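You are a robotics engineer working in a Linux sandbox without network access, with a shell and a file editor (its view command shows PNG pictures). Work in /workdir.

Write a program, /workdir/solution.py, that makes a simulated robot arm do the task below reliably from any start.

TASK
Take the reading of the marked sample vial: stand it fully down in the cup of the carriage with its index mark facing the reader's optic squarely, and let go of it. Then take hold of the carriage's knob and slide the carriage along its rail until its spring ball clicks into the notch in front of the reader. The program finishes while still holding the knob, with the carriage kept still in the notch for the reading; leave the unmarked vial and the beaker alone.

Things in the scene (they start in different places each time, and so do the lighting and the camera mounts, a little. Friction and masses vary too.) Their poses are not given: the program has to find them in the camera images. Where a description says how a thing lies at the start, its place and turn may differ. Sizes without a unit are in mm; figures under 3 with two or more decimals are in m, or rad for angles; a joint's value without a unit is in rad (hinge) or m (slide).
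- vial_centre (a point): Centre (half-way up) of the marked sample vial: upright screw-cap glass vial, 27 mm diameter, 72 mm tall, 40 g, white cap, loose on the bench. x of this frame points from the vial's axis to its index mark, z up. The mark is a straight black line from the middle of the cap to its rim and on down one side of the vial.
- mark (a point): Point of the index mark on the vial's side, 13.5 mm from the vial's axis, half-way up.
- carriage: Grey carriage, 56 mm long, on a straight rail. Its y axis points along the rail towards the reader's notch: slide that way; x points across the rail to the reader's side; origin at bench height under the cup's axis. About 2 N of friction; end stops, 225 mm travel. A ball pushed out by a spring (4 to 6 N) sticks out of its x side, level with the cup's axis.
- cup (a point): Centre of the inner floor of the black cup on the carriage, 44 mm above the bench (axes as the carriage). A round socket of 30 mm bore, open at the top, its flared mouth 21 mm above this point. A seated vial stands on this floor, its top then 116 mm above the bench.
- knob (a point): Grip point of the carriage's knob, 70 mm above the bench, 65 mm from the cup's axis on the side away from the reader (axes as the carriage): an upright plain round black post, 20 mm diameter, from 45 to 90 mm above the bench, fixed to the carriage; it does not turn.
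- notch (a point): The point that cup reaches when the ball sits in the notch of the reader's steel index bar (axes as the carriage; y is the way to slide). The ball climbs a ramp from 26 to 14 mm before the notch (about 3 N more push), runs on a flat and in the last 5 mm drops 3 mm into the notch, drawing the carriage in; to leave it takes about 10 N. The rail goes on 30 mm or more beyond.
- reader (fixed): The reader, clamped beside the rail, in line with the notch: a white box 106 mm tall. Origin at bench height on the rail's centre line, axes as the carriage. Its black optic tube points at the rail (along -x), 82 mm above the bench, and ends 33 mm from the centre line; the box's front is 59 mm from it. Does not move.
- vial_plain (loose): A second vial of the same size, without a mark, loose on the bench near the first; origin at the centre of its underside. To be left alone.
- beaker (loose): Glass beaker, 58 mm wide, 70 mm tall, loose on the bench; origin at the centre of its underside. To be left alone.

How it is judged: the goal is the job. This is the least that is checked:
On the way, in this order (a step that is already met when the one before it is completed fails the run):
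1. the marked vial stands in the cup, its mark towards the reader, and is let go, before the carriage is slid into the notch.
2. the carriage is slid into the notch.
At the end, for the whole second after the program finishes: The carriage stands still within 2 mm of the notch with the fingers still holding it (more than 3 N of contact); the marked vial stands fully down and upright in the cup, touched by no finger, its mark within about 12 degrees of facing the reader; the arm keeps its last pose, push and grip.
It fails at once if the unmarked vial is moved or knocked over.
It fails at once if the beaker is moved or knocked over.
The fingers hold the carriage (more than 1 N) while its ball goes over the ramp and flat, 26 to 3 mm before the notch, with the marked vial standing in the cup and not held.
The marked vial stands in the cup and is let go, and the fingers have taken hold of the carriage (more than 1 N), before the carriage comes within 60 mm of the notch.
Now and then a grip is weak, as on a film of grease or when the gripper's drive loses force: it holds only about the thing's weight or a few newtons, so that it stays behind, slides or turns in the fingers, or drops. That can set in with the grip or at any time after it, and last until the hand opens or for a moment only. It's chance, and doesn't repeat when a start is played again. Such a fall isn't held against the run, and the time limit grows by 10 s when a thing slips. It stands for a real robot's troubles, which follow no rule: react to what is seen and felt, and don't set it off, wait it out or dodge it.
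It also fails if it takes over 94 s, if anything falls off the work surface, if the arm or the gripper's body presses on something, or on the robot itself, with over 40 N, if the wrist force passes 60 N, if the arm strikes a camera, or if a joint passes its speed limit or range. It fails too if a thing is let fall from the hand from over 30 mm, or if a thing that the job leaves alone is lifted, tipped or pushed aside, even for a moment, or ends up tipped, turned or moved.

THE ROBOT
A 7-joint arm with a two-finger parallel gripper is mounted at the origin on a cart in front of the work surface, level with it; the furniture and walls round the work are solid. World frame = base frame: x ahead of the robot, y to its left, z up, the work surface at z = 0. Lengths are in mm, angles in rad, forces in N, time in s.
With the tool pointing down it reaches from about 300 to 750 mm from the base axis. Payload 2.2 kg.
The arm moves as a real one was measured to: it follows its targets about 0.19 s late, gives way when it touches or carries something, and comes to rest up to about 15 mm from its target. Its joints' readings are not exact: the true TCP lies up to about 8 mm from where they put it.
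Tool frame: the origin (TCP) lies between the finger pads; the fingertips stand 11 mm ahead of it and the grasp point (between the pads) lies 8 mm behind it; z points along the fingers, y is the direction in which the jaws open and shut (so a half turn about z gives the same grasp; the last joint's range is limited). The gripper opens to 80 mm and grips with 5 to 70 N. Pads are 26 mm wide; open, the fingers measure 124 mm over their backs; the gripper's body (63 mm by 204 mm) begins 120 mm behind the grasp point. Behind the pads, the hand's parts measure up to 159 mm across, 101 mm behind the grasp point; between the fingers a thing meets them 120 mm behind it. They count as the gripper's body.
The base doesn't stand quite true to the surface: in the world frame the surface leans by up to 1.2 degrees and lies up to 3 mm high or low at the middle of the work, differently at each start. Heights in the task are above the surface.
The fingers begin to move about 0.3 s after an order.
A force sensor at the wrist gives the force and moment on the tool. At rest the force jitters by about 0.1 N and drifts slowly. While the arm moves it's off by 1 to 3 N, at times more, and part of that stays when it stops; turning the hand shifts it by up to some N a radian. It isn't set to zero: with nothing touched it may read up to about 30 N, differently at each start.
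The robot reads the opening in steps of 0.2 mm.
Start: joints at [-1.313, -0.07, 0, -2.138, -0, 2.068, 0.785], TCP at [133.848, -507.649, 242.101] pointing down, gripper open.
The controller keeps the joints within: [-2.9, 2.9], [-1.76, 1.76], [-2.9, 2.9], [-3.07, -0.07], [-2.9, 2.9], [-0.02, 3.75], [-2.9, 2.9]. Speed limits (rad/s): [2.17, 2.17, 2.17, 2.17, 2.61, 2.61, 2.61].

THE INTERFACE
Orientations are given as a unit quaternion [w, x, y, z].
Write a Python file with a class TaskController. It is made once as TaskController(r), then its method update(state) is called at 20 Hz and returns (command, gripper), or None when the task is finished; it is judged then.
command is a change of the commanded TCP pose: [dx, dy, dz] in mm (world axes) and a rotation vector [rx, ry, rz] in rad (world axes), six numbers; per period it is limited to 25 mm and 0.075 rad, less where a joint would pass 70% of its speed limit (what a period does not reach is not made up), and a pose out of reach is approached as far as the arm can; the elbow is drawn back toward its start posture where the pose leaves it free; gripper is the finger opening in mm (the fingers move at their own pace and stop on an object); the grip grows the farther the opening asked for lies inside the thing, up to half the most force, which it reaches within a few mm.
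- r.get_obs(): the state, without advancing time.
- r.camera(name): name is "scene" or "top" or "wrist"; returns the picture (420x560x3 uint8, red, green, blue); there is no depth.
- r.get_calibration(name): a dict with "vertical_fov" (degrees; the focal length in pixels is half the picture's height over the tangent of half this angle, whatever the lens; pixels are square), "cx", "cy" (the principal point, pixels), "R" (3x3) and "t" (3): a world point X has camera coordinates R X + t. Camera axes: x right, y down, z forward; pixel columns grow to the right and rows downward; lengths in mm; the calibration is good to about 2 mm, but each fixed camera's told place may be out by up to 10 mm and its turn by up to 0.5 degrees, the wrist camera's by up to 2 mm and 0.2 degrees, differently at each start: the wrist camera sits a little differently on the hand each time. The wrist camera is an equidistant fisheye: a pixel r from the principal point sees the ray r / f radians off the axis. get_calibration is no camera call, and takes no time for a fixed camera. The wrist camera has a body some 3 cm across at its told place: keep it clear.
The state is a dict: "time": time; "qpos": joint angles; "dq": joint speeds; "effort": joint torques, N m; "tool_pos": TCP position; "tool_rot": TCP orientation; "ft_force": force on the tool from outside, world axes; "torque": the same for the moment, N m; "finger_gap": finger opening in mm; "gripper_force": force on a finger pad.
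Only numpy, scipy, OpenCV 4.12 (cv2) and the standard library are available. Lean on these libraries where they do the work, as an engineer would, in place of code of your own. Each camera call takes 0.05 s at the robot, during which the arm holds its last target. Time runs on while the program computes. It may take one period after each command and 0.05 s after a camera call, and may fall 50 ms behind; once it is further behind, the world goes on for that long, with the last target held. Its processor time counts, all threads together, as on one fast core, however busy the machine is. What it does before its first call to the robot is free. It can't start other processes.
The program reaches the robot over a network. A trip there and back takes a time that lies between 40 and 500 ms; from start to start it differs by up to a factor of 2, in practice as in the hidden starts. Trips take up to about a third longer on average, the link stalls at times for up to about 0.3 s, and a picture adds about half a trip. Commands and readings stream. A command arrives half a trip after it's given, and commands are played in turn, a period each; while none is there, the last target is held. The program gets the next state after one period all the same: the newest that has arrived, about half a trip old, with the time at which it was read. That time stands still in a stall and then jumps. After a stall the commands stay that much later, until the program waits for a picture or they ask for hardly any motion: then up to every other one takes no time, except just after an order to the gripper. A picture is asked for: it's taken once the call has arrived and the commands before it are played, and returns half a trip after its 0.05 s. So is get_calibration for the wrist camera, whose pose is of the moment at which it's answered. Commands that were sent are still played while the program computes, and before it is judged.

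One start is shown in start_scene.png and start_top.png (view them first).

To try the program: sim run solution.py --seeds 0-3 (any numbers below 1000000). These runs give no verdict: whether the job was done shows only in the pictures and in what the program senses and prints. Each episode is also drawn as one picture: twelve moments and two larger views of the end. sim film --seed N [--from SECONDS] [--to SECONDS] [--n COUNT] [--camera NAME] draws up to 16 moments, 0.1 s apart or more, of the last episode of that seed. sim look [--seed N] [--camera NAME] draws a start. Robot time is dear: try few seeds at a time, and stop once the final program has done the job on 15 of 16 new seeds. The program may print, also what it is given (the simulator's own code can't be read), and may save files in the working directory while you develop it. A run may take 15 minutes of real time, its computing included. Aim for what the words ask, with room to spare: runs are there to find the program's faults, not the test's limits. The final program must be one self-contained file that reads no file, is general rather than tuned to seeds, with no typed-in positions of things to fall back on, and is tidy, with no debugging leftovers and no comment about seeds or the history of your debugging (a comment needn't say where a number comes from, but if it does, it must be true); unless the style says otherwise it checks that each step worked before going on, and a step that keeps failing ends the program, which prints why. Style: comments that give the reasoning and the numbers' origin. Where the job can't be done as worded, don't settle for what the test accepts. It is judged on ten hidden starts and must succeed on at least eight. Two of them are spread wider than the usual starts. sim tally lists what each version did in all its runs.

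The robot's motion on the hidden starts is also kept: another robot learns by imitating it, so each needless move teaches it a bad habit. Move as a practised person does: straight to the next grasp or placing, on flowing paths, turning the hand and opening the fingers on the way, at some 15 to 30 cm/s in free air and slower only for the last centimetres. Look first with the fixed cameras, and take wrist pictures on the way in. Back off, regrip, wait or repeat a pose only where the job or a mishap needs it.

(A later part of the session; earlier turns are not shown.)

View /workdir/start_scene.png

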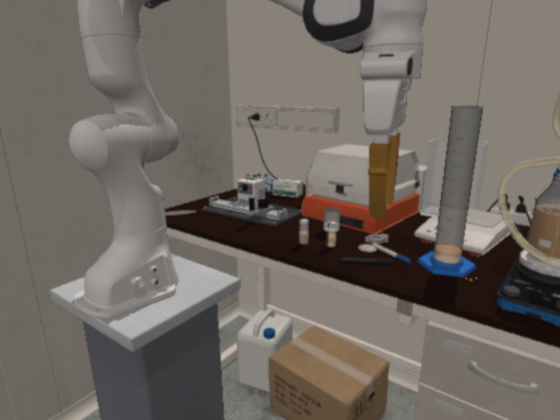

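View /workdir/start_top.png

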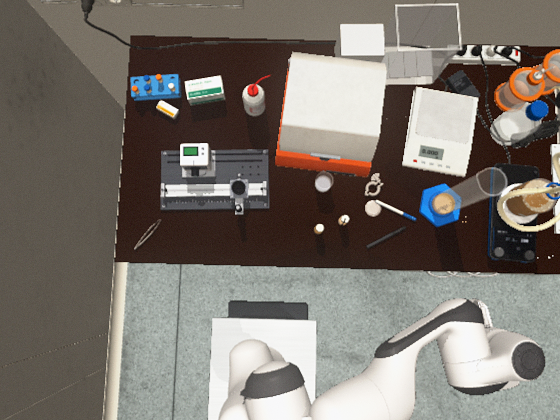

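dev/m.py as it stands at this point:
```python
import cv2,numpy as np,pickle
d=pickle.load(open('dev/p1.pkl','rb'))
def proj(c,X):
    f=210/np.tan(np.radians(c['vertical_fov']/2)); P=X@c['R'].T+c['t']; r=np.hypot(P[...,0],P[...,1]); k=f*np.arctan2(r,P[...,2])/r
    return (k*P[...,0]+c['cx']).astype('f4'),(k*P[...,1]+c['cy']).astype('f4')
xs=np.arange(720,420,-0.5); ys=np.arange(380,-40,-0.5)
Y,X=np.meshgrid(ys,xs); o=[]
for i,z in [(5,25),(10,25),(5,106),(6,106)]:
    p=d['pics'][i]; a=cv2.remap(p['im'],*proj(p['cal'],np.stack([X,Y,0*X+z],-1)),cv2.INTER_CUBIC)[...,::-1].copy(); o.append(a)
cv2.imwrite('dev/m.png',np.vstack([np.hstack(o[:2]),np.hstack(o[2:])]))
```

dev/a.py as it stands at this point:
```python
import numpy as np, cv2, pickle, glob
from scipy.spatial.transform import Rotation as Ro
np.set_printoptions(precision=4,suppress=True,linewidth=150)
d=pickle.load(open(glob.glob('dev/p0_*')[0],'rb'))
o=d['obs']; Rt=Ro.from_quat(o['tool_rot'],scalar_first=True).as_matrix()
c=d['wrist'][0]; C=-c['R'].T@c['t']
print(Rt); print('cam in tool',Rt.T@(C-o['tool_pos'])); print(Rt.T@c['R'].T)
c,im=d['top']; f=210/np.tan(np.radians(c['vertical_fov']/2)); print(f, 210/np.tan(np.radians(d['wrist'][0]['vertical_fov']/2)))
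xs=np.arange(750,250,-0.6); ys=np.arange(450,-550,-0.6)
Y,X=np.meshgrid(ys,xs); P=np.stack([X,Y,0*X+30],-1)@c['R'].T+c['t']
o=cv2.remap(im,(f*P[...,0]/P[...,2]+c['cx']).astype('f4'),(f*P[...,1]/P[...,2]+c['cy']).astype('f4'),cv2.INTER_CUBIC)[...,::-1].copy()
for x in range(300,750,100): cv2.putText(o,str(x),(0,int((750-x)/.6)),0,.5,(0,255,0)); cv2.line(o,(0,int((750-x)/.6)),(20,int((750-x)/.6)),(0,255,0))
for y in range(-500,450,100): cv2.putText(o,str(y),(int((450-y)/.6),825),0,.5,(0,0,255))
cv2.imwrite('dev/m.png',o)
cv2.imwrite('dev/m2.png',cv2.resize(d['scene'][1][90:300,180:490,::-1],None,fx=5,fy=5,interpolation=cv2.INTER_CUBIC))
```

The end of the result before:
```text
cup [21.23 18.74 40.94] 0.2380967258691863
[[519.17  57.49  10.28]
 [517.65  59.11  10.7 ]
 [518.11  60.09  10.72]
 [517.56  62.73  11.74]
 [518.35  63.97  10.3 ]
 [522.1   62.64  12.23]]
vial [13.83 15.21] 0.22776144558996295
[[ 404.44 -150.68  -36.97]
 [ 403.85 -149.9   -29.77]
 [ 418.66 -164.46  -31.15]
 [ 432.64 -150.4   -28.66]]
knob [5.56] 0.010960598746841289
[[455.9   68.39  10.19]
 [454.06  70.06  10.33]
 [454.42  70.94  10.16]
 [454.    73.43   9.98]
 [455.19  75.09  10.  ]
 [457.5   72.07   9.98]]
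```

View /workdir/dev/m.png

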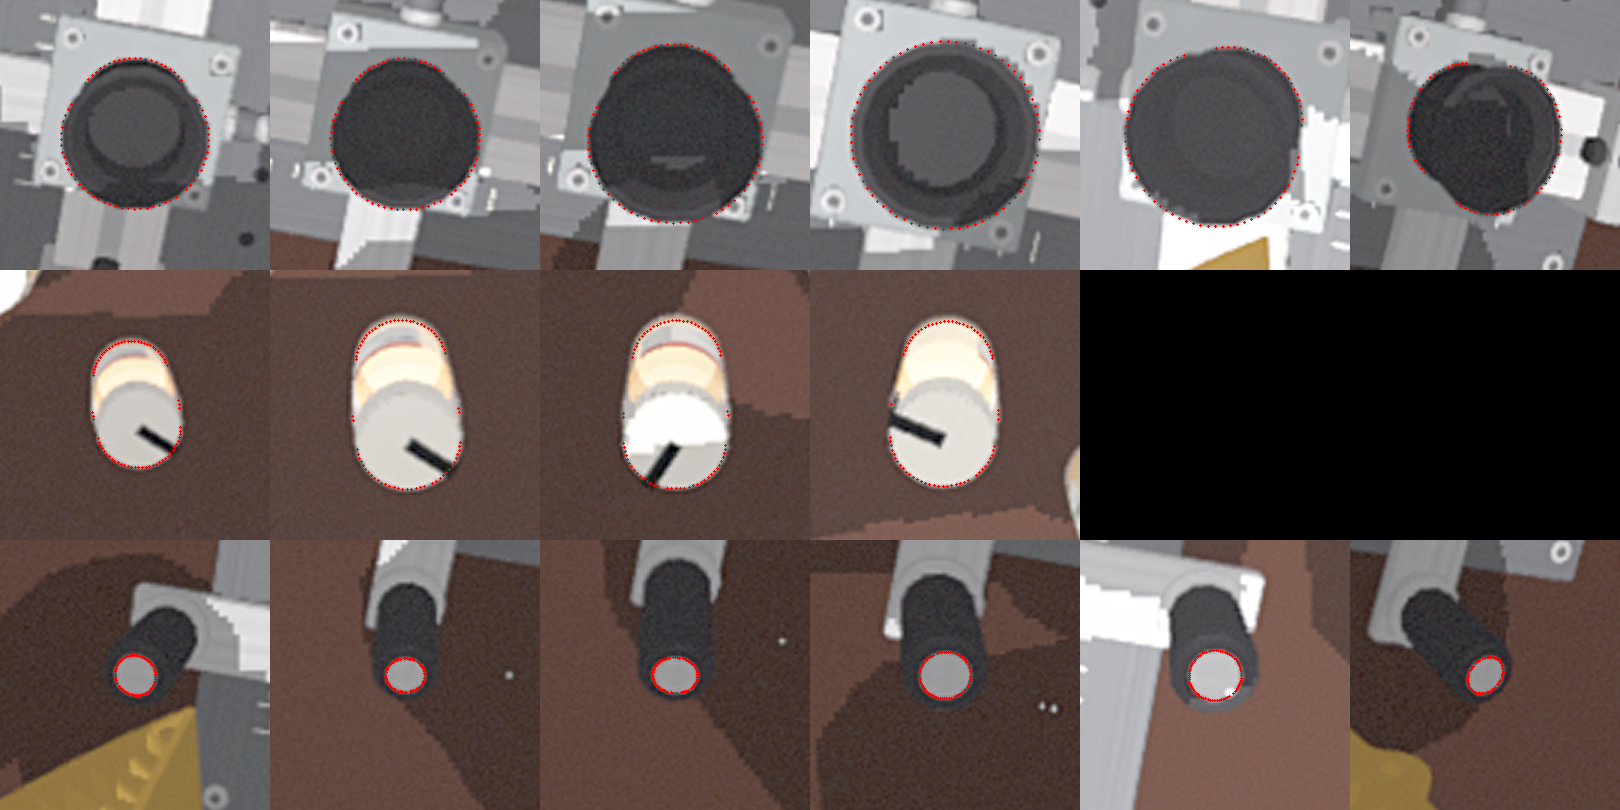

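```bash
cd /workdir; cat > dev/meas2.py <<'E'
exec(open('dev/meas.py').read().split('def fit')[0])
from scipy.spatial.transform import Rotation as Ro
def cal(i,m):
    c=dict(d['pics'][i]['cal']); Q=Ro.from_rotvec(np.radians(m[3:])).as_matrix(); c['R']=Q@c['R']; c['t']=Q@c['t']+m[:3]; return c
# x: mount6, vial3, cup3, railang, dims
x0=np.array([0,0,0,0,0,0, 418,-149,5, 519,61,8,-9.5, 21.3,18.8,41,5.6,12,12.8,13.5,90.])
items=[('v',i) for i in (1,2,3,4)]+[(k,i) for i in range(5,11) for k in 'ck']
def model(x,k,i,j):
    c=cal(i,x[:6]); off=x[21+3*(i-1):24+3*(i-1)]
    if k=='v': return outline(c,x[6:9]+off,[(72,x[17]),(1,x[18]),(50,x[19])])
    if k=='c': return outline(c,x[9:12]+off,[(65,x[13]),(x[15],x[14])])
    a=np.radians(x[12]); return outline(c,x[9:12]+off-65*np.array([np.cos(a),np.sin(a),0]),[(x[20],x[16])])
x=np.r_[x0,np.zeros(30)]
for w in [8,6,4,2.5,2.5]:
    E=[]
    for j,(k,i) in enumerate(items):
        Q,N,_=model(x,k,i,j); E.append(edges((1 if k=='c' else -1)*d['pics'][i]['im'][...,2].astype('f4'),Q,N,w))
    def res(x):
        o=[]
        for j,(k,i) in enumerate(items):
            Q,N,_=model(x,k,i,j); e=((E[j][0]-Q)*N).sum(1)*(E[j][1]>5); o.append(np.arctan(e/.7))
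        o+= [x[:3]/1.2,x[3:6]/.12,x[21:]/.7,(x[13:21]-x0[13:])/2]
        return np.concatenate(o)
    r=least_squares(res,x); x=r.x
print(x[:6],x[6:9],x[9:13],x[13:21]); print(x[21:].reshape(-1,3)); print(np.median(abs(r.fun)))
T=[]
for j,(k,i) in enumerate(items[:4]):
    p=d['pics'][i]; Q,N,_=model(x,k,i,j); m=Q.mean(0)
    M=np.array([[6,0,200-6*m[0]],[0,6,200-6*m[1]]]); a=cv2.warpAffine(p['im'][...,::-1],M,(400,400),flags=cv2.INTER_CUBIC)
    for q in np.vstack([Q,outline(cal(i,x[:6]),x[6:9]+x[21+3*(i-1):24+3*(i-1)],[(72,x[17])])[0],outline(cal(i,x[:6]),x[6:9]+x[21+3*(i-1):24+3*(i-1)],[(72,.1)])[0]]): cv2.circle(a,tuple(np.int32(np.round(M@np.r_[q,1]))),1,(0,0,255),-1)
    T.append(a)
cv2.imwrite('dev/m.png',np.hstack(T))
E
python3 dev/meas2.py
```

View /workdir/dev/m.png

```text
[ 0.27  2.43  0.65 -0.12  0.02 -0.3 ] [ 418.8  -148.38    1.34] [520.16  60.6    7.08 -10.15] [21.58 18.89 40.1   5.62 11.99 12.06 13.68 90.8 ]
[[-0.32 -0.47  0.16]
 [-0.21  0.12 -0.35]
 [ 0.07 -0.12 -0.12]
 [ 0.45  0.48  0.32]
 [-1.32 -1.03 -0.26]
 [-0.52 -1.21 -0.25]
 [-0.4  -0.26 -0.2 ]
 [-0.19  1.77  0.03]
 [-0.7   0.86 -0.2 ]
 [ 3.13 -0.13  0.87]]
0.055496912095582704
```

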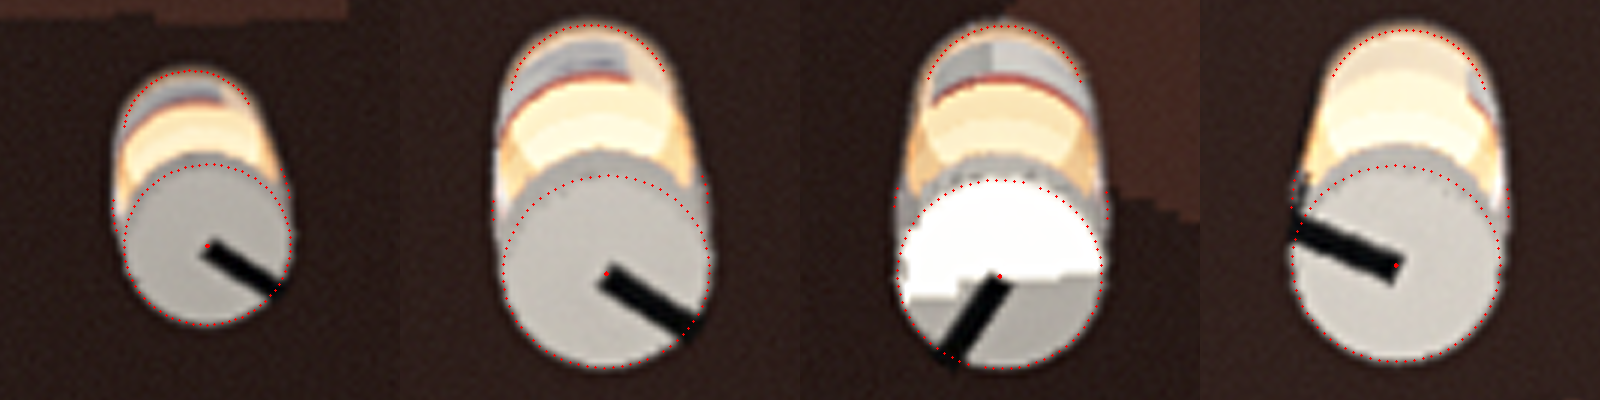

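```bash
cd /workdir; mkdir -p dev/tops; time for s in $(seq 0 39); do f=$(sim look --seed $s --camera top | awk '{print $2}'); mv $f dev/tops/$s.png; done
cat > dev/m.py <<'E'
import cv2,numpy as np
ims=[cv2.resize(cv2.imread(f'dev/tops/{i}.png')[115:275,110:410],None,fx=1.1,fy=1.1) for i in range(40)]
cv2.imwrite('dev/m.png',np.vstack([np.hstack(ims[i:i+5]) for i in range(0,40,5)]))
E
python3 dev/m.py
cat > dev/meas3.py <<'E'
exec(open('dev/meas.py').read().split('def fit')[0])
a=np.radians(-10.15); ex=np.array([np.cos(a),np.sin(a),0]); ey=np.array([-np.sin(a),np.cos(a),0]); o=[]
Y,X=np.meshgrid(np.arange(240,100,-.25),np.arange(140,-30,-.25))
for i,z in [(5,106),(6,106),(10,106)]:
    p=d['pics'][i]; Q=proj(p['cal'],np.array([520,60.6,8+z])+X[...,None]*ex+Y[...,None]*ey).astype('f4')
    im=cv2.remap(p['im'],Q[...,0],Q[...,1],cv2.INTER_LINEAR); o.append(im[...,::-1]); f=im.astype(int)
    g=(f[...,1]-np.maximum(f[...,0],f[...,2]))>25; print('display',X[g].mean(),Y[g].mean(),np.ptp(X[g]),np.ptp(Y[g]),f[g].mean(0))
    g=(f[...,1]<130)&(X>64)&(X<80)&(abs(Y-175)<25); print('line',X[g].mean(),Y[g].mean())
cv2.imwrite('dev/m2.png',np.hstack(o))
E
python3 dev/meas3.py
```

View /workdir/dev/m.png

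View /workdir/dev/m2.png

```text
display 101.6340963316433 176.4698218013719 22.25 38.0 [ 63.78 128.39  80.01]
line 69.13300492610837 166.07019704433498
display 99.4142910033321 178.2734912995187 22.25 38.5 [ 72.83 142.75  90.34]
line 68.1625 167.6642857142857
display 103.56245653349818 181.31630090410323 22.5 38.5 [ 79.37 143.73  96.29]
line 70.42690677966101 171.41631355932202

real	2m35.616s
user	0m2.101s
sys	0m0.791s
```

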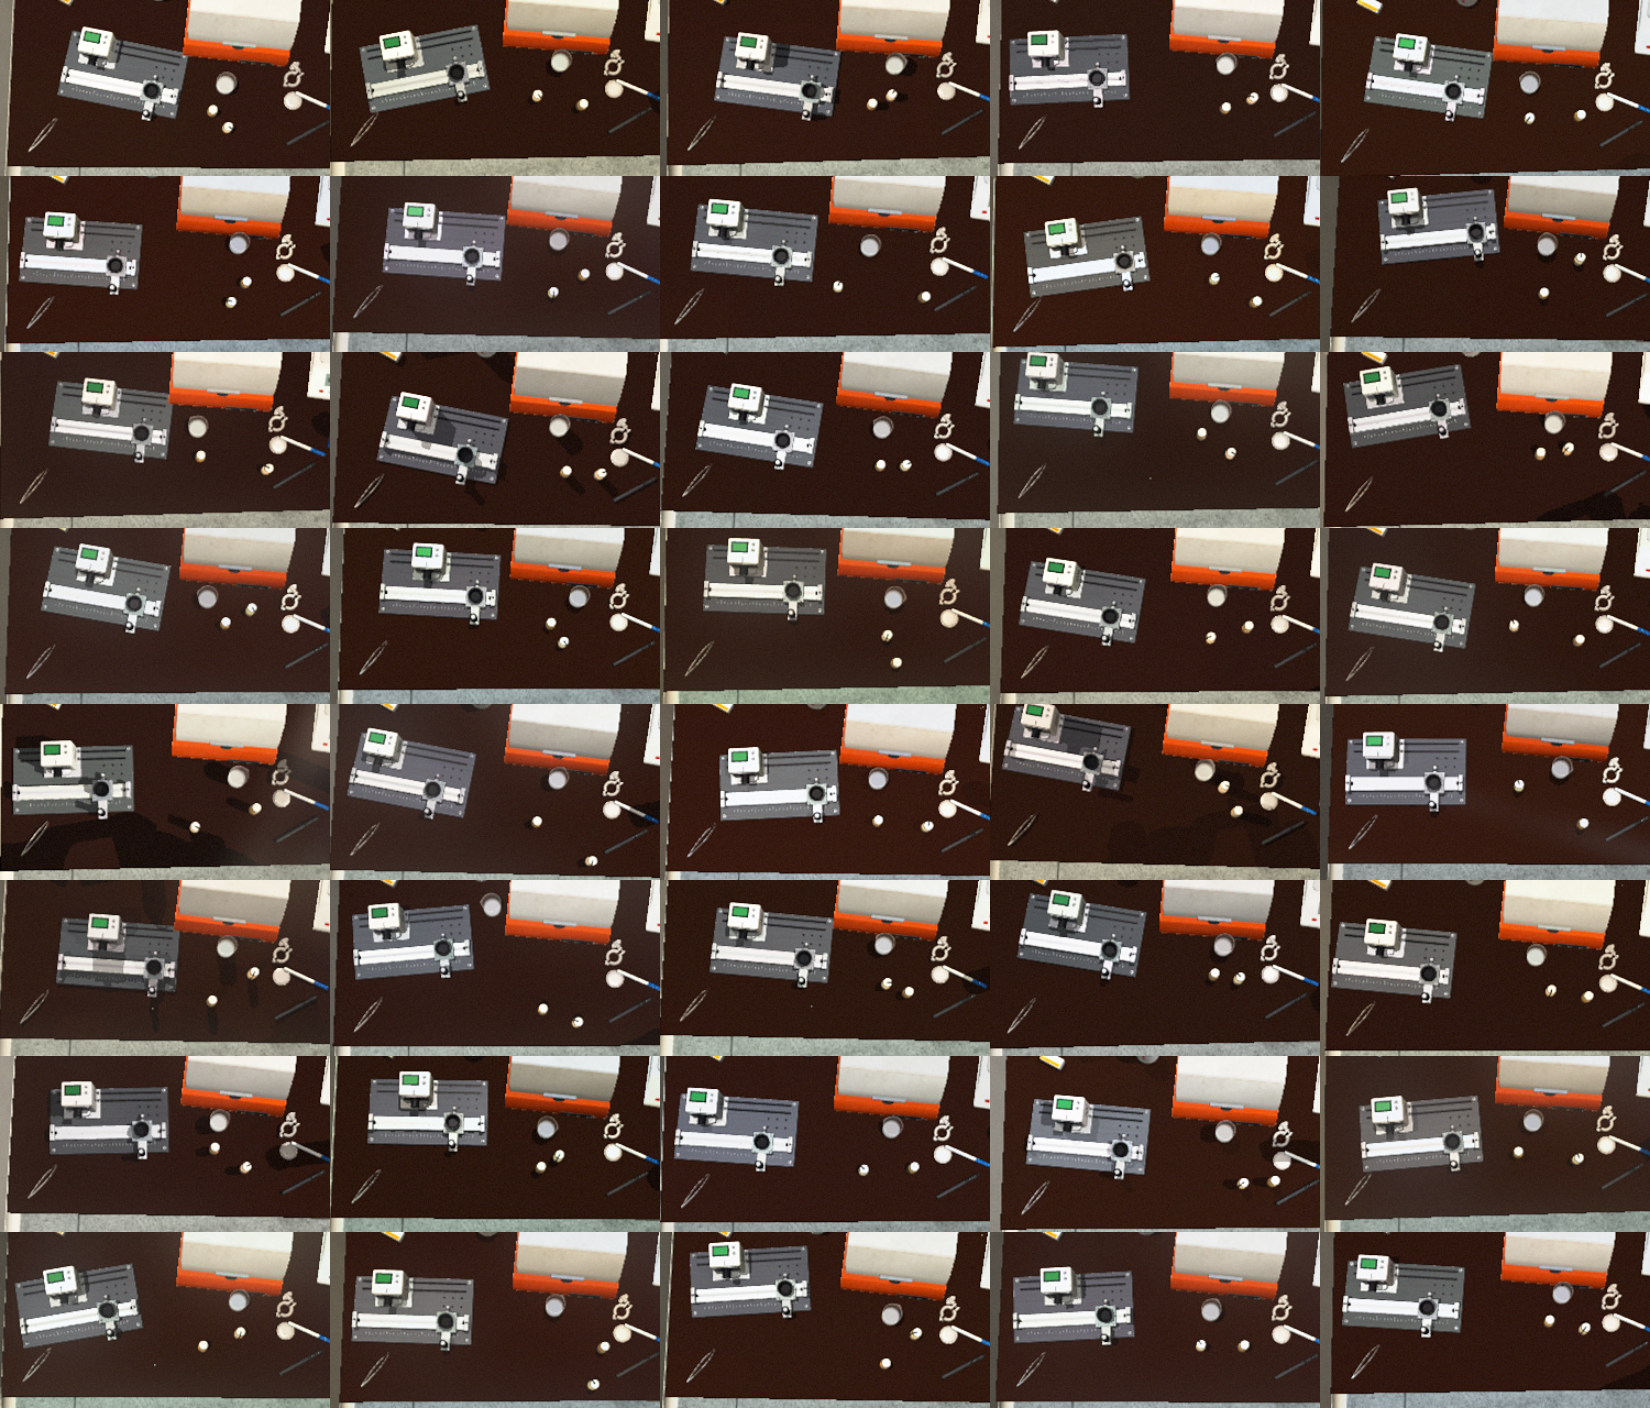

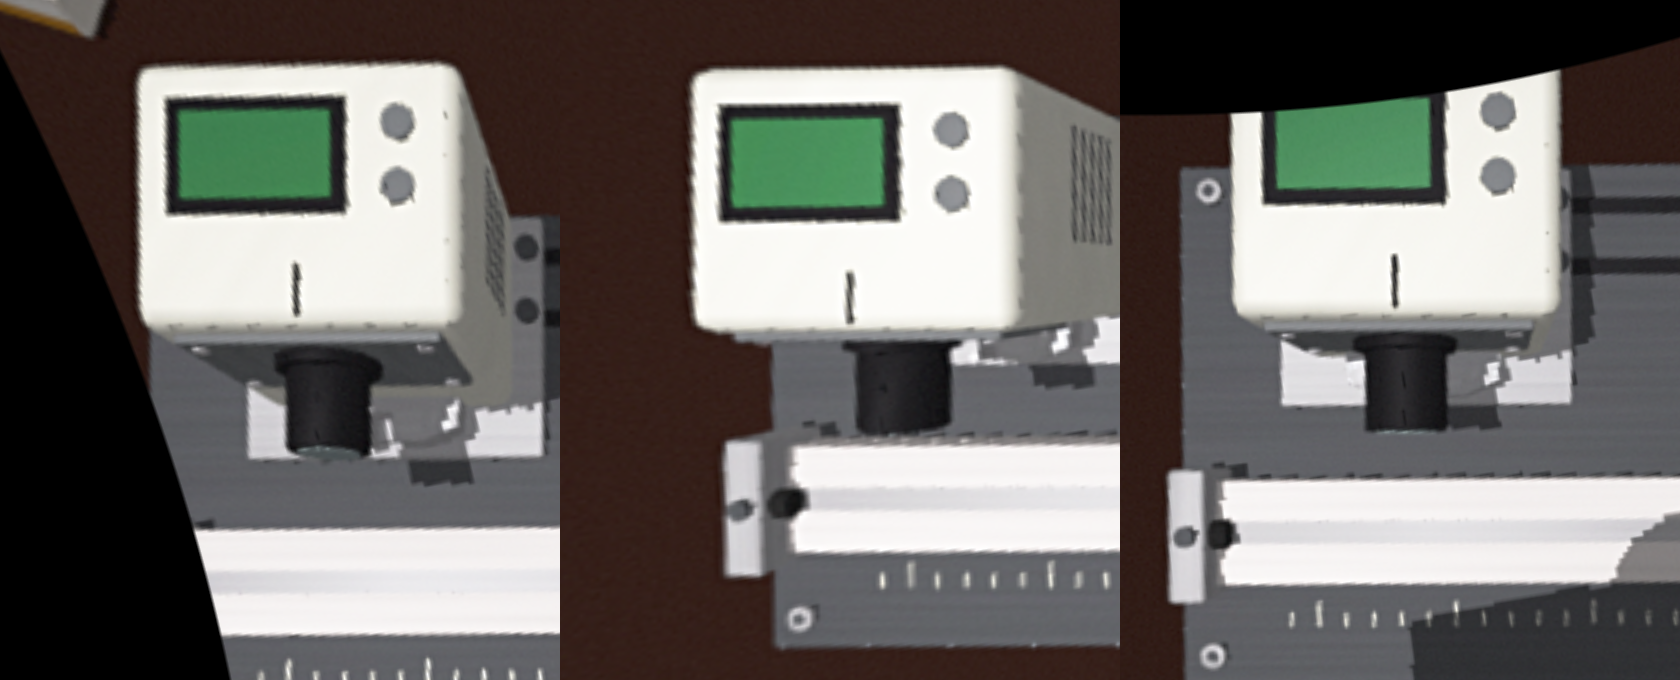

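```bash
cd /workdir; cat > dev/part1.py <<'E'
"""Stand the marked vial in the carriage's cup, mark to the reader, and slide it into the notch.

The top camera gives the layout. The wrist camera measures each part again on the way in,
in the frame the joints report, so that most of the joints' error cancels. Contacts are
checked with the wrist force, the finger gap and the wrist camera. Lengths are in mm.
"""
from collections import deque, namedtuple

import cv2
import numpy as np
from scipy import ndimage
from scipy.optimize import least_squares
from scipy.spatial.transform import Rotation

cv2.setNumThreads(1)  # all threads count as processor time

UP = np.array([0.0, 0.0, 1.0])

# Sizes from the task description.
VIAL_HEIGHT, VIAL_RADIUS = 72.0, 13.5
CUP_FLOOR, CUP_MOUTH = 44.0, 65.0
KNOB_OFFSET, KNOB_TOP, KNOB_WIDTH = 65.0, 90.0, 20.0
READER_TOP, TUBE_HEIGHT = 106.0, 82.0
FINGERTIP, PAD_HALF_WIDTH = 11.0, 13.0

# Sizes measured in wrist pictures. A round part is a stack of (height, radius) rings.
CAP_RINGS = ((VIAL_HEIGHT, 12.0), (50.0, 13.6))  # the cap's top, the glass's shoulder
VIAL_RINGS = CAP_RINGS + ((1.0, 12.1),)          # ... and the foot of what is in the glass
CUP_RINGS = ((CUP_MOUTH, 21.6), (40.0, 18.9))
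KNOB_DISC = ((90.8, 5.6),)                       # the light disc on the knob's top
DISPLAY_OFFSET = (101.5, 10.4)                   # reader's display from the notch, rail axes
RAIL_TOP, RAIL_HALF_WIDTH = 20.0, 18.5


class Failure(Exception):
    """A step that could not be done; the text says why."""


def heading(angle):
    """Level unit vector(s) at an angle from the world's x axis."""
    angle = np.asarray(angle, float)
    return np.stack([np.cos(angle), np.sin(angle), np.zeros_like(angle)], -1)


def wrap(angle):
    return (angle + np.pi) % (2 * np.pi) - np.pi


def circle(count):
    return np.linspace(0, 2 * np.pi, count, endpoint=False)


def at_height(point, z):
    return np.array([point[0], point[1], z], float)


# ---------------------------------------------------------------------------- seeing

class View:
    """A picture together with the camera that took it."""

    def __init__(self, image, calibration, rotation, position, fisheye):
        self.image = image.astype(np.float32)
        self.rotation, self.position, self.fisheye = rotation, position, fisheye
        self.focal = image.shape[0] / 2 / np.tan(np.radians(calibration["vertical_fov"]) / 2)
        self.principal = np.array([calibration["cx"], calibration["cy"]])

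    def project(self, points):
        local = (points - self.position) @ self.rotation.T
        if self.fisheye:
            off_axis = np.hypot(local[..., 0], local[..., 1]) + 1e-9
            scale = np.arctan2(off_axis, local[..., 2]) / off_axis
        else:
            scale = 1 / local[..., 2]
        return self.focal * scale[..., None] * local[..., :2] + self.principal

    def pixels(self, where):
        """Colours at pixel positions; black outside the picture."""
        flat = where.reshape(-1, where.shape[-2], 2).astype(np.float32)
        return cv2.remap(self.image, flat, None, cv2.INTER_LINEAR).reshape(*where.shape[:-1], 3)

    def colours(self, points):
        return self.pixels(self.project(points))

    def plan(self, centre, half, step):
        """The level square round `centre` seen from straight above: (points, colours)."""
        ticks = np.arange(-round(half / step), round(half / step) + 1) * step
        x, y = np.meshgrid(ticks, ticks, indexing="ij")
        points = centre + np.stack([x, y, np.zeros_like(x)], -1)
        return points, self.colours(points)


NORMALS = heading(circle(72))


def outline(view, foot, rings):
    """The outermost pixel of an upright round part in each of the directions NORMALS."""
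    pixels = view.project(np.vstack([foot + z * UP + radius * NORMALS for z, radius in rings]))
    return pixels[np.argmax(pixels @ NORMALS[:, :2].T, axis=0)]


def fit_outline(view, guess, rings, light, height_sigma, hidden=None):
    """Move a round part until its outline lies on the picture's edges.

    Returns its foot and the share of the outline that was found. The blue channel is used,
    in which the bench and the fingers are both dark. The apparent size gives the distance;
    the guess's height counts as a measurement good to `height_sigma`.
    """
    normals, foot = NORMALS[:, :2], np.array(guess, float)
    for reach in (5.0, 3.0, 2.0):
        pixels = outline(view, foot, rings)
        slope = np.stack([np.sum((outline(view, foot + axis, rings) - pixels) * normals, 1)
                          for axis in np.eye(3)], 1)
        ticks = np.arange(-reach - 1, reach + 1.01, 0.2)
        profile = view.pixels(pixels[:, None] + ticks[:, None] * normals[:, None])[..., 2]
        rise = ndimage.gaussian_filter1d(profile, 3, axis=1, order=1)[:, 5:-5] * (-5 if light else 5)
        offset = ticks[5:-5][rise.argmax(1)]
        seen = np.ones(len(pixels), bool) if hidden is None else ~hidden(pixels)
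        used = seen & (rise.max(1) > 4)  # grey levels a pixel: well above the noise

        def misfit(move):
            # Edges more than about half a pixel off are outliers and stop pulling.
            edges = 0.5 * np.arctan((offset - slope @ move)[used] / 0.7)
            return np.r_[edges, (foot[2] + move[2] - guess[2]) / height_sigma, 1e-3 * move]

        move = least_squares(misfit, np.zeros(3), max_nfev=15).x
        foot = foot + move
    return foot, np.sum(used & (abs(offset - slope @ move) < 0.8)) / max(seen.sum(), 1)


def find_caps(view, centre, half, step, count):
    """Feet of the most vial-like things round `centre`, best first, with their scores.

    A cap is a colourless light disc with dark bench all round its far side; the vial's
    body shows on the side towards the camera.
    """
    points, colours = view.plan(centre + VIAL_HEIGHT * UP, half, step)
    white = colours[..., 2] - 0.5 * abs(colours[..., 0] - colours[..., 2])
    smooth = cv2.GaussianBlur(white, (0, 0), 4 / step)
    contrast = smooth - cv2.GaussianBlur(white, (0, 0), 14 / step)
    spots = points[(contrast > 20) & (smooth > 60)]
    if len(spots) == 0:
        return []
    away = np.arctan2(*(spots - view.position)[:, 1::-1].T)
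    inside = view.colours(spots[:, None] + np.vstack([9 * heading(circle(12)), 4 * heading(circle(4))]))
    inside = np.percentile(inside[..., 2] - 0.5 * abs(inside[..., 0] - inside[..., 2]), 25, axis=1)
    rim = view.colours(spots[:, None] + 16.5 * heading(away[:, None] + np.linspace(-1.9, 1.9, 13)))
    rim = np.sort(rim[..., 2], axis=1)[:, -3:].mean(1)
    score = (inside - rim) / (inside + 60)
    caps = []
    while len(caps) < count and score.max() > 0.15:
        near = np.linalg.norm(spots - spots[score.argmax()], axis=1) < VIAL_RADIUS * 1.8
        best = near & (score > 0.9 * score.max())
        caps.append((spots[best].mean(0) - VIAL_HEIGHT * UP, score.max()))
        score = np.where(near, 0, score)
    return caps


def rough_mark(view, foot):
    """(angle, darkness from 0 to 1) of the darkest spoke on a cap."""
    angles = circle(72)
    spokes = foot + VIAL_HEIGHT * UP + np.arange(2.0, 8.6)[:, None, None] * heading(angles)
    grey = view.colours(spokes)[..., 1].mean(0)
    # Against the darker of its two sides, so that the edge of a shadow does not count.
    darkness = 1 - grey / (np.minimum(np.roll(grey, 10), np.roll(grey, -10)) + 1)
    return angles[darkness.argmax()], darkness.max()


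def read_mark(view, foot):
    """Direction of the mark in a wrist picture, from the long axis of its pixels, or None."""
    rough, darkness = rough_mark(view, foot)
    if darkness < 0.45:
        return None
    top = foot + VIAL_HEIGHT * UP
    points, colours = view.plan(top, 11, 0.25)
    along, across = (points - top) @ heading(rough), (points - top) @ heading(rough + np.pi / 2)
    on_cap = np.hypot(along, across) < 10.3
    level = np.percentile(colours[..., 1][on_cap], 30)
    weight = np.clip(0.7 - colours[..., 1] / level, 0, None) * (on_cap & (abs(across) < 3.5))
    weight *= (along > 1) & (along < 9.3)
    if weight.sum() < 1:
        return None
    return wrap(rough + np.arctan(np.polyfit(along.ravel(), across.ravel(), 1, w=np.sqrt(weight.ravel()))[0]))


def cup_contrast(view, feet):
    """How much each place looks like the cup: a black disc on the lighter carriage."""
    disc = 56 * UP + np.vstack([16 * heading(circle(12)), 8 * heading(circle(6))])
    ring = 50 * UP + 25 * heading(circle(16))
    inner = np.log(view.colours(feet[..., None, :] + disc)[..., 1] + 10).mean(-1)
    return np.log(view.colours(feet[..., None, :] + ring)[..., 1] + 10).mean(-1) - inner


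Rig = namedtuple("Rig", "angle cup travel")  # carriage's x axis, foot of the cup, way to the notch


def find_rig(view):
    """Find the reader by its green display, then the rail in front of it and the cup on that."""
    points, colours = view.plan(np.array([550.0, 0.0, READER_TOP]), 500, 2.5)
    green = colours[..., 1] - np.maximum(colours[..., 0], colours[..., 2])
    labels, count = ndimage.label(green > 18)
    stations = np.arange(-170.0, 50.0, 5.0)[:, None]  # the rail is this long wherever the reader is

    def rail_edges(display, angles, shifts, margin):
        """Brightness just inside the rail's two edges over that just outside them."""
        x, y = heading(angles)[:, None, None], heading(angles + np.pi / 2)[:, None, None]
        line = (at_height(display, RAIL_TOP) + (shifts[:, None, None] - DISPLAY_OFFSET[0]) * x
                + (stations - DISPLAY_OFFSET[1]) * y)
        sides = [view.colours(line + side * (RAIL_HALF_WIDTH - margin) * x)[..., 2]
                 - view.colours(line + side * (RAIL_HALF_WIDTH + margin) * x)[..., 2] for side in (-1, 1)]
        return np.minimum(*sides).mean(-1) if margin > 3 else np.mean(sides, 0).mean(-1)

    found = []
    for label in range(1, count + 1):
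        patch = labels == label
        if 400 < patch.sum() * 2.5 ** 2 < 1600:  # the display measures 38 by 22
            display = np.average(points[patch], axis=0, weights=green[patch])
            score = rail_edges(display, circle(180), np.zeros(1), 7)[:, 0]
            found.append((score.max(), circle(180)[score.argmax()], display))
    if not found or max(f[0] for f in found) < 25:
        raise Failure("the top camera shows no reader beside a rail")
    _, angle, display = max(found, key=lambda f: f[0])
    angles, shifts = angle + np.radians(np.arange(-3, 3.1, 0.2)), np.arange(-5, 5.1, 0.5)
    score = ndimage.gaussian_filter(rail_edges(display, angles, shifts, 2.5), 1)
    i, j = np.unravel_index(score.argmax(), score.shape)
    angle = wrap(angles[i])
    x, y = heading(angle), heading(angle + np.pi / 2)
    notch = at_height(display, 0) + (shifts[j] - DISPLAY_OFFSET[0]) * x - DISPLAY_OFFSET[1] * y
    places = notch - np.arange(50.0, 205.0)[:, None] * y
    contrast = cup_contrast(view, places)
    if contrast.max() < 0.4:
        raise Failure("the top camera shows no cup on the rail")
    cup, _ = fit_outline(view, places[contrast.argmax()], CUP_RINGS, False, 0.1)
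    return Rig(angle, cup, (notch - cup) @ y)


def find_vials(view, rig):
    """Standing vials in the top picture as (foot, angle of the mark), likeliest marked first."""
    caps = []
    for foot, score in find_caps(view, np.array([500.0, 0.0, 0.0]), 450, 2.0, 12):
        across, along = (foot - rig.cup) @ heading(rig.angle), (foot - rig.cup) @ heading(rig.angle + np.pi / 2)
        on_rig = -80 < across < 140 and -80 < along < rig.travel + 80
        if 300 < np.hypot(*foot[:2]) < 750 and not on_rig:
            foot, share = fit_outline(view, foot, VIAL_RINGS, True, 0.1)
            caps.append((score * share, foot, *rough_mark(view, foot)))
    caps = sorted(caps, key=lambda c: -c[0])[:2]
    return [(foot, angle) for _, foot, angle, _ in sorted(caps, key=lambda c: -c[3])]
E
cat > dev/t_top.py <<'E'
exec(open('dev/part1.py').read())
import pickle,time,glob
np.set_printoptions(precision=2,suppress=True,linewidth=170)
c=pickle.load(open(glob.glob('dev/p0_*')[0],'rb'))['top'][0]; T=[]
for s in range(40):
    im=cv2.imread(f'dev/tops/{s}.png')[...,::-1]; v=View(im,c,c['R'],-c['R'].T@c['t'],False)
    t=time.time(); rig=find_rig(v); t1=time.time(); vs=find_vials(v,rig); t2=time.time()
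    caps=find_caps(v,np.array([500.,0,0]),450,2.,5)
    print(s,'%.1f'%np.degrees(rig.angle),rig.cup,'%.1f'%rig.travel,[(f[:2].round().tolist(),round(float(rough_mark(v,f)[1]),2)) for f,a in vs],np.array([k[1] for k in caps]),np.array([fit_outline(v,k[0],VIAL_RINGS,True,.1)[1] for k in caps]),'%.2f %.2f'%(t1-t,t2-t1))
    for f,a in vs:
        P,C=v.plan(f+72*UP,20,.25); C=np.ascontiguousarray(C[...,::-1].clip(0,255).astype('u1')); cv2.circle(C,(80,80),48,(0,0,255))
        if f is vs[0][0]: cv2.line(C,(int(80+55*np.sin(a)),int(80+55*np.cos(a))),(int(80+78*np.sin(a)),int(80+78*np.cos(a))),(0,255,0),2)
        T.append(C)
cv2.imwrite('dev/m.png',np.vstack([np.hstack(T[i:i+10]) for i in range(0,80,10)]))
E
python3 dev/t_top.py
```

View /workdir/dev/m.png

```text
0 -11.8 [523.33  64.78   0.  ] 173.6 [([648.0, -140.0], 0.04), ([694.0, -42.0], 0.04)] [188.38 124.11  99.31  43.6    0.72] [0.44 0.46 0.17 0.44 0.61] 0.08 0.33
1 11.0 [574.89 134.58   0.  ] 142.3 [([671.0, -191.0], 0.05), ([677.0, -111.0], 0.04)] [8931.17   89.92   80.32   69.77   55.64] [0.42 0.25 0.5  0.35 0.43] 0.04 0.20
2 -8.2 [523.49  71.2   -0.  ] 168.0 [([661.0, -186.0], 0.06), ([666.0, -125.0], 0.03)] [70.28 56.29 26.53 17.42  0.73] [0.4  0.35 0.49 0.39 0.58] 0.04 0.24
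3 2.4 [559.31 188.7   -0.  ] 136.1 [([664.0, -127.0], 0.03), ([687.0, -258.0], 0.01)] [270.2   74.03  31.5   27.51   0.69] [0.25 0.49 0.25 0.39 0.6 ] 0.04 0.24
4 -8.2 [521.76 115.35   0.  ] 128.5 [([632.0, -180.0], 0.04), ([637.0, -117.0], 0.04)] [1593.82  182.88  153.37   78.27    0.74] [0.4  0.32 0.56 0.25 0.68] 0.05 0.29
5 -4.4 [527.52 165.56  -0.  ] 153.4 [([653.0, -115.0], 0.06), ([647.0, -185.0], 0.04)] [835.08 163.62  17.79   0.74   0.73] [0.46 0.5  0.4  0.53 0.88] 0.05 0.22
6 -4.4 [552.09  92.     0.  ] 148.1 [([455.0, -131.0], 0.46), ([504.0, -216.0], 0.01)] [0.7  0.69 0.36 0.28 0.24] [0.69 0.85 0.62 0.69 0.47] 0.04 0.17
7 -5.8 [553.4  149.69   0.  ] 163.0 [([667.0, -164.0], 0.05), ([672.0, -103.0], 0.02)] [1714.   1012.16  490.76  210.81  196.72] [0.31 0.46 0.42 0.67 0.44] 0.07 0.39
8 7.0 [539.36 112.93   0.  ] 156.3 [([653.0, -110.0], 0.06), ([678.0, -20.0], 0.03)] [474.56 130.53  59.38  27.61  20.38] [0.43 0.25 0.39 0.44 0.36] 0.06 0.26
9 5.6 [620.03  53.99   0.  ] 185.5 [([657.0, -147.0], 0.04), ([650.0, -205.0], 0.03)] [255.25 224.   109.09  33.06  31.5 ] [0.38 0.42 0.57 0.29 0.57] 0.06 0.26
10 -6.8 [549.84  93.91  -0.  ] 124.9 [([655.0, -164.0], 0.06), ([698.0, -5.0], 0.02)] [628.56 343.97 178.91  76.61  38.14] [0.31 0.49 0.42 0.14 0.31] 0.04 0.26
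11 -11.8 [490.37 109.65   0.  ] 158.7 [([637.0, -132.0], 0.05), ([630.0, -191.0], 0.04)] [434.3  124.86  67.14  52.9   32.73] [0.33 0.51 0.44 0.43 0.53] 0.04 0.23
12 -9.2 [530.11 144.84  -0.  ] 115.3 [([642.0, -185.0], 0.04), ([651.0, -114.0], 0.02)] [300.8  169.04  11.07   0.73   0.73] [0.44 0.43 0.11 0.6  0.96] 0.05 0.27
13 -4.8 [624.02 181.9   -0.  ] 161.6 [([497.0, -179.0], 0.43), ([702.0, -32.0], 0.03)] [18.41  0.7   0.67  0.33  0.31] [0.12 0.88 0.97 0.64 0.64] 0.05 0.22
14 9.0 [619.05 156.42  -0.  ] 152.5 [([645.0, -120.0], 0.03), ([647.0, -287.0], 0.02)] [1337.39  102.53   44.73   37.52   28.99] [0.42 0.44 0.17 0.26 0.25] 0.04 0.28
15 -10.0 [565.78 114.69   0.  ] 127.3 [([553.0, -209.0], 0.31), ([515.0, -137.0], 0.01)] [0.71 0.68 0.41 0.31 0.28] [0.57 0.94 0.62 0.64 0.49] 0.04 0.17
16 -3.4 [586.89  82.69   0.  ] 132.6 [([663.0, -128.0], 0.05), ([658.0, -193.0], 0.04)] [349.25 305.77 223.79   0.74   0.72] [0.46 0.56 0.43 0.58 0.94] 0.04 0.22
17 -2.0 [601.69 117.73   0.  ] 134.2 [([479.0, -142.0], 0.35), ([405.0, -166.0], 0.01)] [0.67 0.66 0.44 0.23 0.2 ] [0.6  0.99 0.62 0.54 0.65] 0.07 0.17
18 -9.4 [530.86 151.67  -0.  ] 150.4 [([654.0, -233.0], 0.13), ([656.0, -132.0], 0.02)] [163.78 146.04  45.32  39.96  35.65] [0.5  0.18 0.5  0.5  0.42] 0.04 0.22
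19 -9.4 [513.89 147.2   -0.  ] 164.7 [([656.0, -277.0], 0.03), ([682.0, -23.0], 0.03)] [547.02 384.07 228.34 120.43  22.92] [0.56 0.36 0.24 0.39 0.33] 0.03 0.26
20 1.4 [539.75 204.16  -0.  ] 114.1 [([673.0, -11.0], 0.09), ([657.0, -105.0], 0.05)] [675.71 424.52 411.97 213.25  92.28] [0.47 0.25 0.39 0.33 0.36] 0.04 0.22
21 -11.2 [538.   200.21   0.  ] 157.8 [([344.0, -234.0], 0.44), ([625.0, -180.0], 0.04)] [470.33   0.72   0.71   0.41   0.29] [0.33 0.96 0.62 0.62 0.47] 0.05 0.16
22 2.6 [527.25  50.54  -0.  ] 191.0 [([633.0, -127.0], 0.04), ([626.0, -195.0], 0.03)] [408.05 132.16 131.17 101.07  70.67] [0.42 0.46 0.42 0.4  0.36] 0.06 0.29
23 -11.0 [615.53 205.62  -0.  ] 160.6 [([660.0, -107.0], 0.03), ([650.0, -176.0], 0.02)] [95.8  60.68 36.55 30.1  29.5 ] [0.33 0.43 0.49 0.54 0.22] 0.06 0.31
24 -0.2 [558.71 170.55   0.  ] 144.7 [([662.0, -204.0], 0.06), ([668.0, -139.0], 0.05)] [268.54  42.7    0.71   0.7    0.38] [0.61 0.35 1.   0.57 0.64] 0.04 0.24
25 -4.4 [533.2  59.2  -0. ] 140.7 [([672.0, -7.0], 0.06), ([661.0, -114.0], 0.05)] [90.85 25.12  0.68  0.64  0.32] [0.43 0.18 0.62 0.93 0.61] 0.04 0.22
26 5.0 [586.89 171.94  -0.  ] 148.0 [([675.0, -21.0], 0.05), ([650.0, -113.0], 0.04)] [1594.56  201.6     0.72    0.71    0.32] [0.38 0.29 0.65 0.86 0.58] 0.04 0.24
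27 -5.6 [557.99  87.57   0.  ] 168.5 [([659.0, -159.0], 0.29), ([663.0, -121.0], 0.29)] [86.79 68.1  39.95 37.16 32.43] [0.33 0.42 0.43 0.58 0.51] 0.04 0.22
28 -9.6 [582.35 154.09   0.  ] 136.4 [([657.0, -160.0], 0.05), ([661.0, -107.0], 0.04)] [901.28 287.32 170.73 111.45   0.73] [0.42 0.31 0.33 0.38 0.58] 0.04 0.22
29 -5.8 [516.38 183.36   0.  ] 135.0 [([631.0, -192.0], 0.08), ([633.0, -214.0], 0.03)] [573.99 267.87 246.43 102.55  74.59] [0.42 0.17 0.5  0.33 0.67] 0.05 0.24
30 1.0 [571.58  93.95  -0.  ] 170.4 [([664.0, -146.0], 0.36), ([658.0, -199.0], 0.02)] [275.08 145.17  17.37   0.7    0.7 ] [0.39 0.56 0.36 0.56 0.97] 0.04 0.23
31 -1.2 [591.81 145.59   0.  ] 101.4 [([652.0, -184.0], 0.05), ([659.0, -116.0], 0.04)] [360.26 332.35  88.74  37.68   0.71] [0.44 0.43 0.51 0.5  0.62] 0.04 0.23
32 -4.6 [537.75 202.28  -0.  ] 165.0 [([676.0, -20.0], 0.05), ([644.0, -179.0], 0.03)] [174.5   59.71  31.05   0.74   0.72] [0.43 0.21 0.38 0.57 0.68] 0.06 0.41
33 -6.0 [515.55 122.63  -0.  ] 148.6 [([632.0, -133.0], 0.06), ([626.0, -201.0], 0.04)] [348.27 319.14 154.53 117.78  64.45] [0.46 0.51 0.39 0.38 0.24] 0.04 0.35
34 5.0 [537.87 118.98   0.  ] 163.5 [([493.0, -227.0], 0.4), ([510.0, -63.0], 0.01)] [0.69 0.69 0.43 0.22 0.2 ] [0.86 0.57 0.67 0.64 0.5 ] 0.04 0.16
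35 9.6 [558.66 188.25  -0.  ] 107.5 [([498.0, -177.0], 0.31), ([462.0, -76.0], 0.01)] [0.7  0.67 0.33 0.32 0.25] [0.62 0.88 0.47 0.61 0.26] 0.05 0.18
36 -2.2 [527.49 164.31   0.  ] 156.1 [([356.0, -239.0], 0.43), ([457.0, -268.0], 0.01)] [1990.31 1100.15    0.71    0.68    0.37] [0.61 0.46 0.97 0.93 0.6 ] 0.04 0.18
37 3.0 [619.2 138.3   0. ] 156.2 [([633.0, -199.0], 0.05), ([642.0, -132.0], 0.04)] [219.04 159.97 137.09  94.06  44.5 ] [0.39 0.4  0.46 0.57 0.32] 0.06 0.25
38 3.0 [545.03 166.15   0.  ] 122.5 [([464.0, -97.0], 0.3), ([671.0, -37.0], 0.05)] [1923.2     0.73    0.7     0.45    0.32] [0.32 0.58 0.79 0.65 0.36] 0.05 0.21
39 -4.0 [566.1 188.2  -0. ] 149.5 [([664.0, -200.0], 0.05), ([672.0, -288.0], 0.03)] [493.37 472.6  263.14 137.79  83.94] [0.44 0.62 0.32 0.49 0.6 ] 0.04 0.27
```

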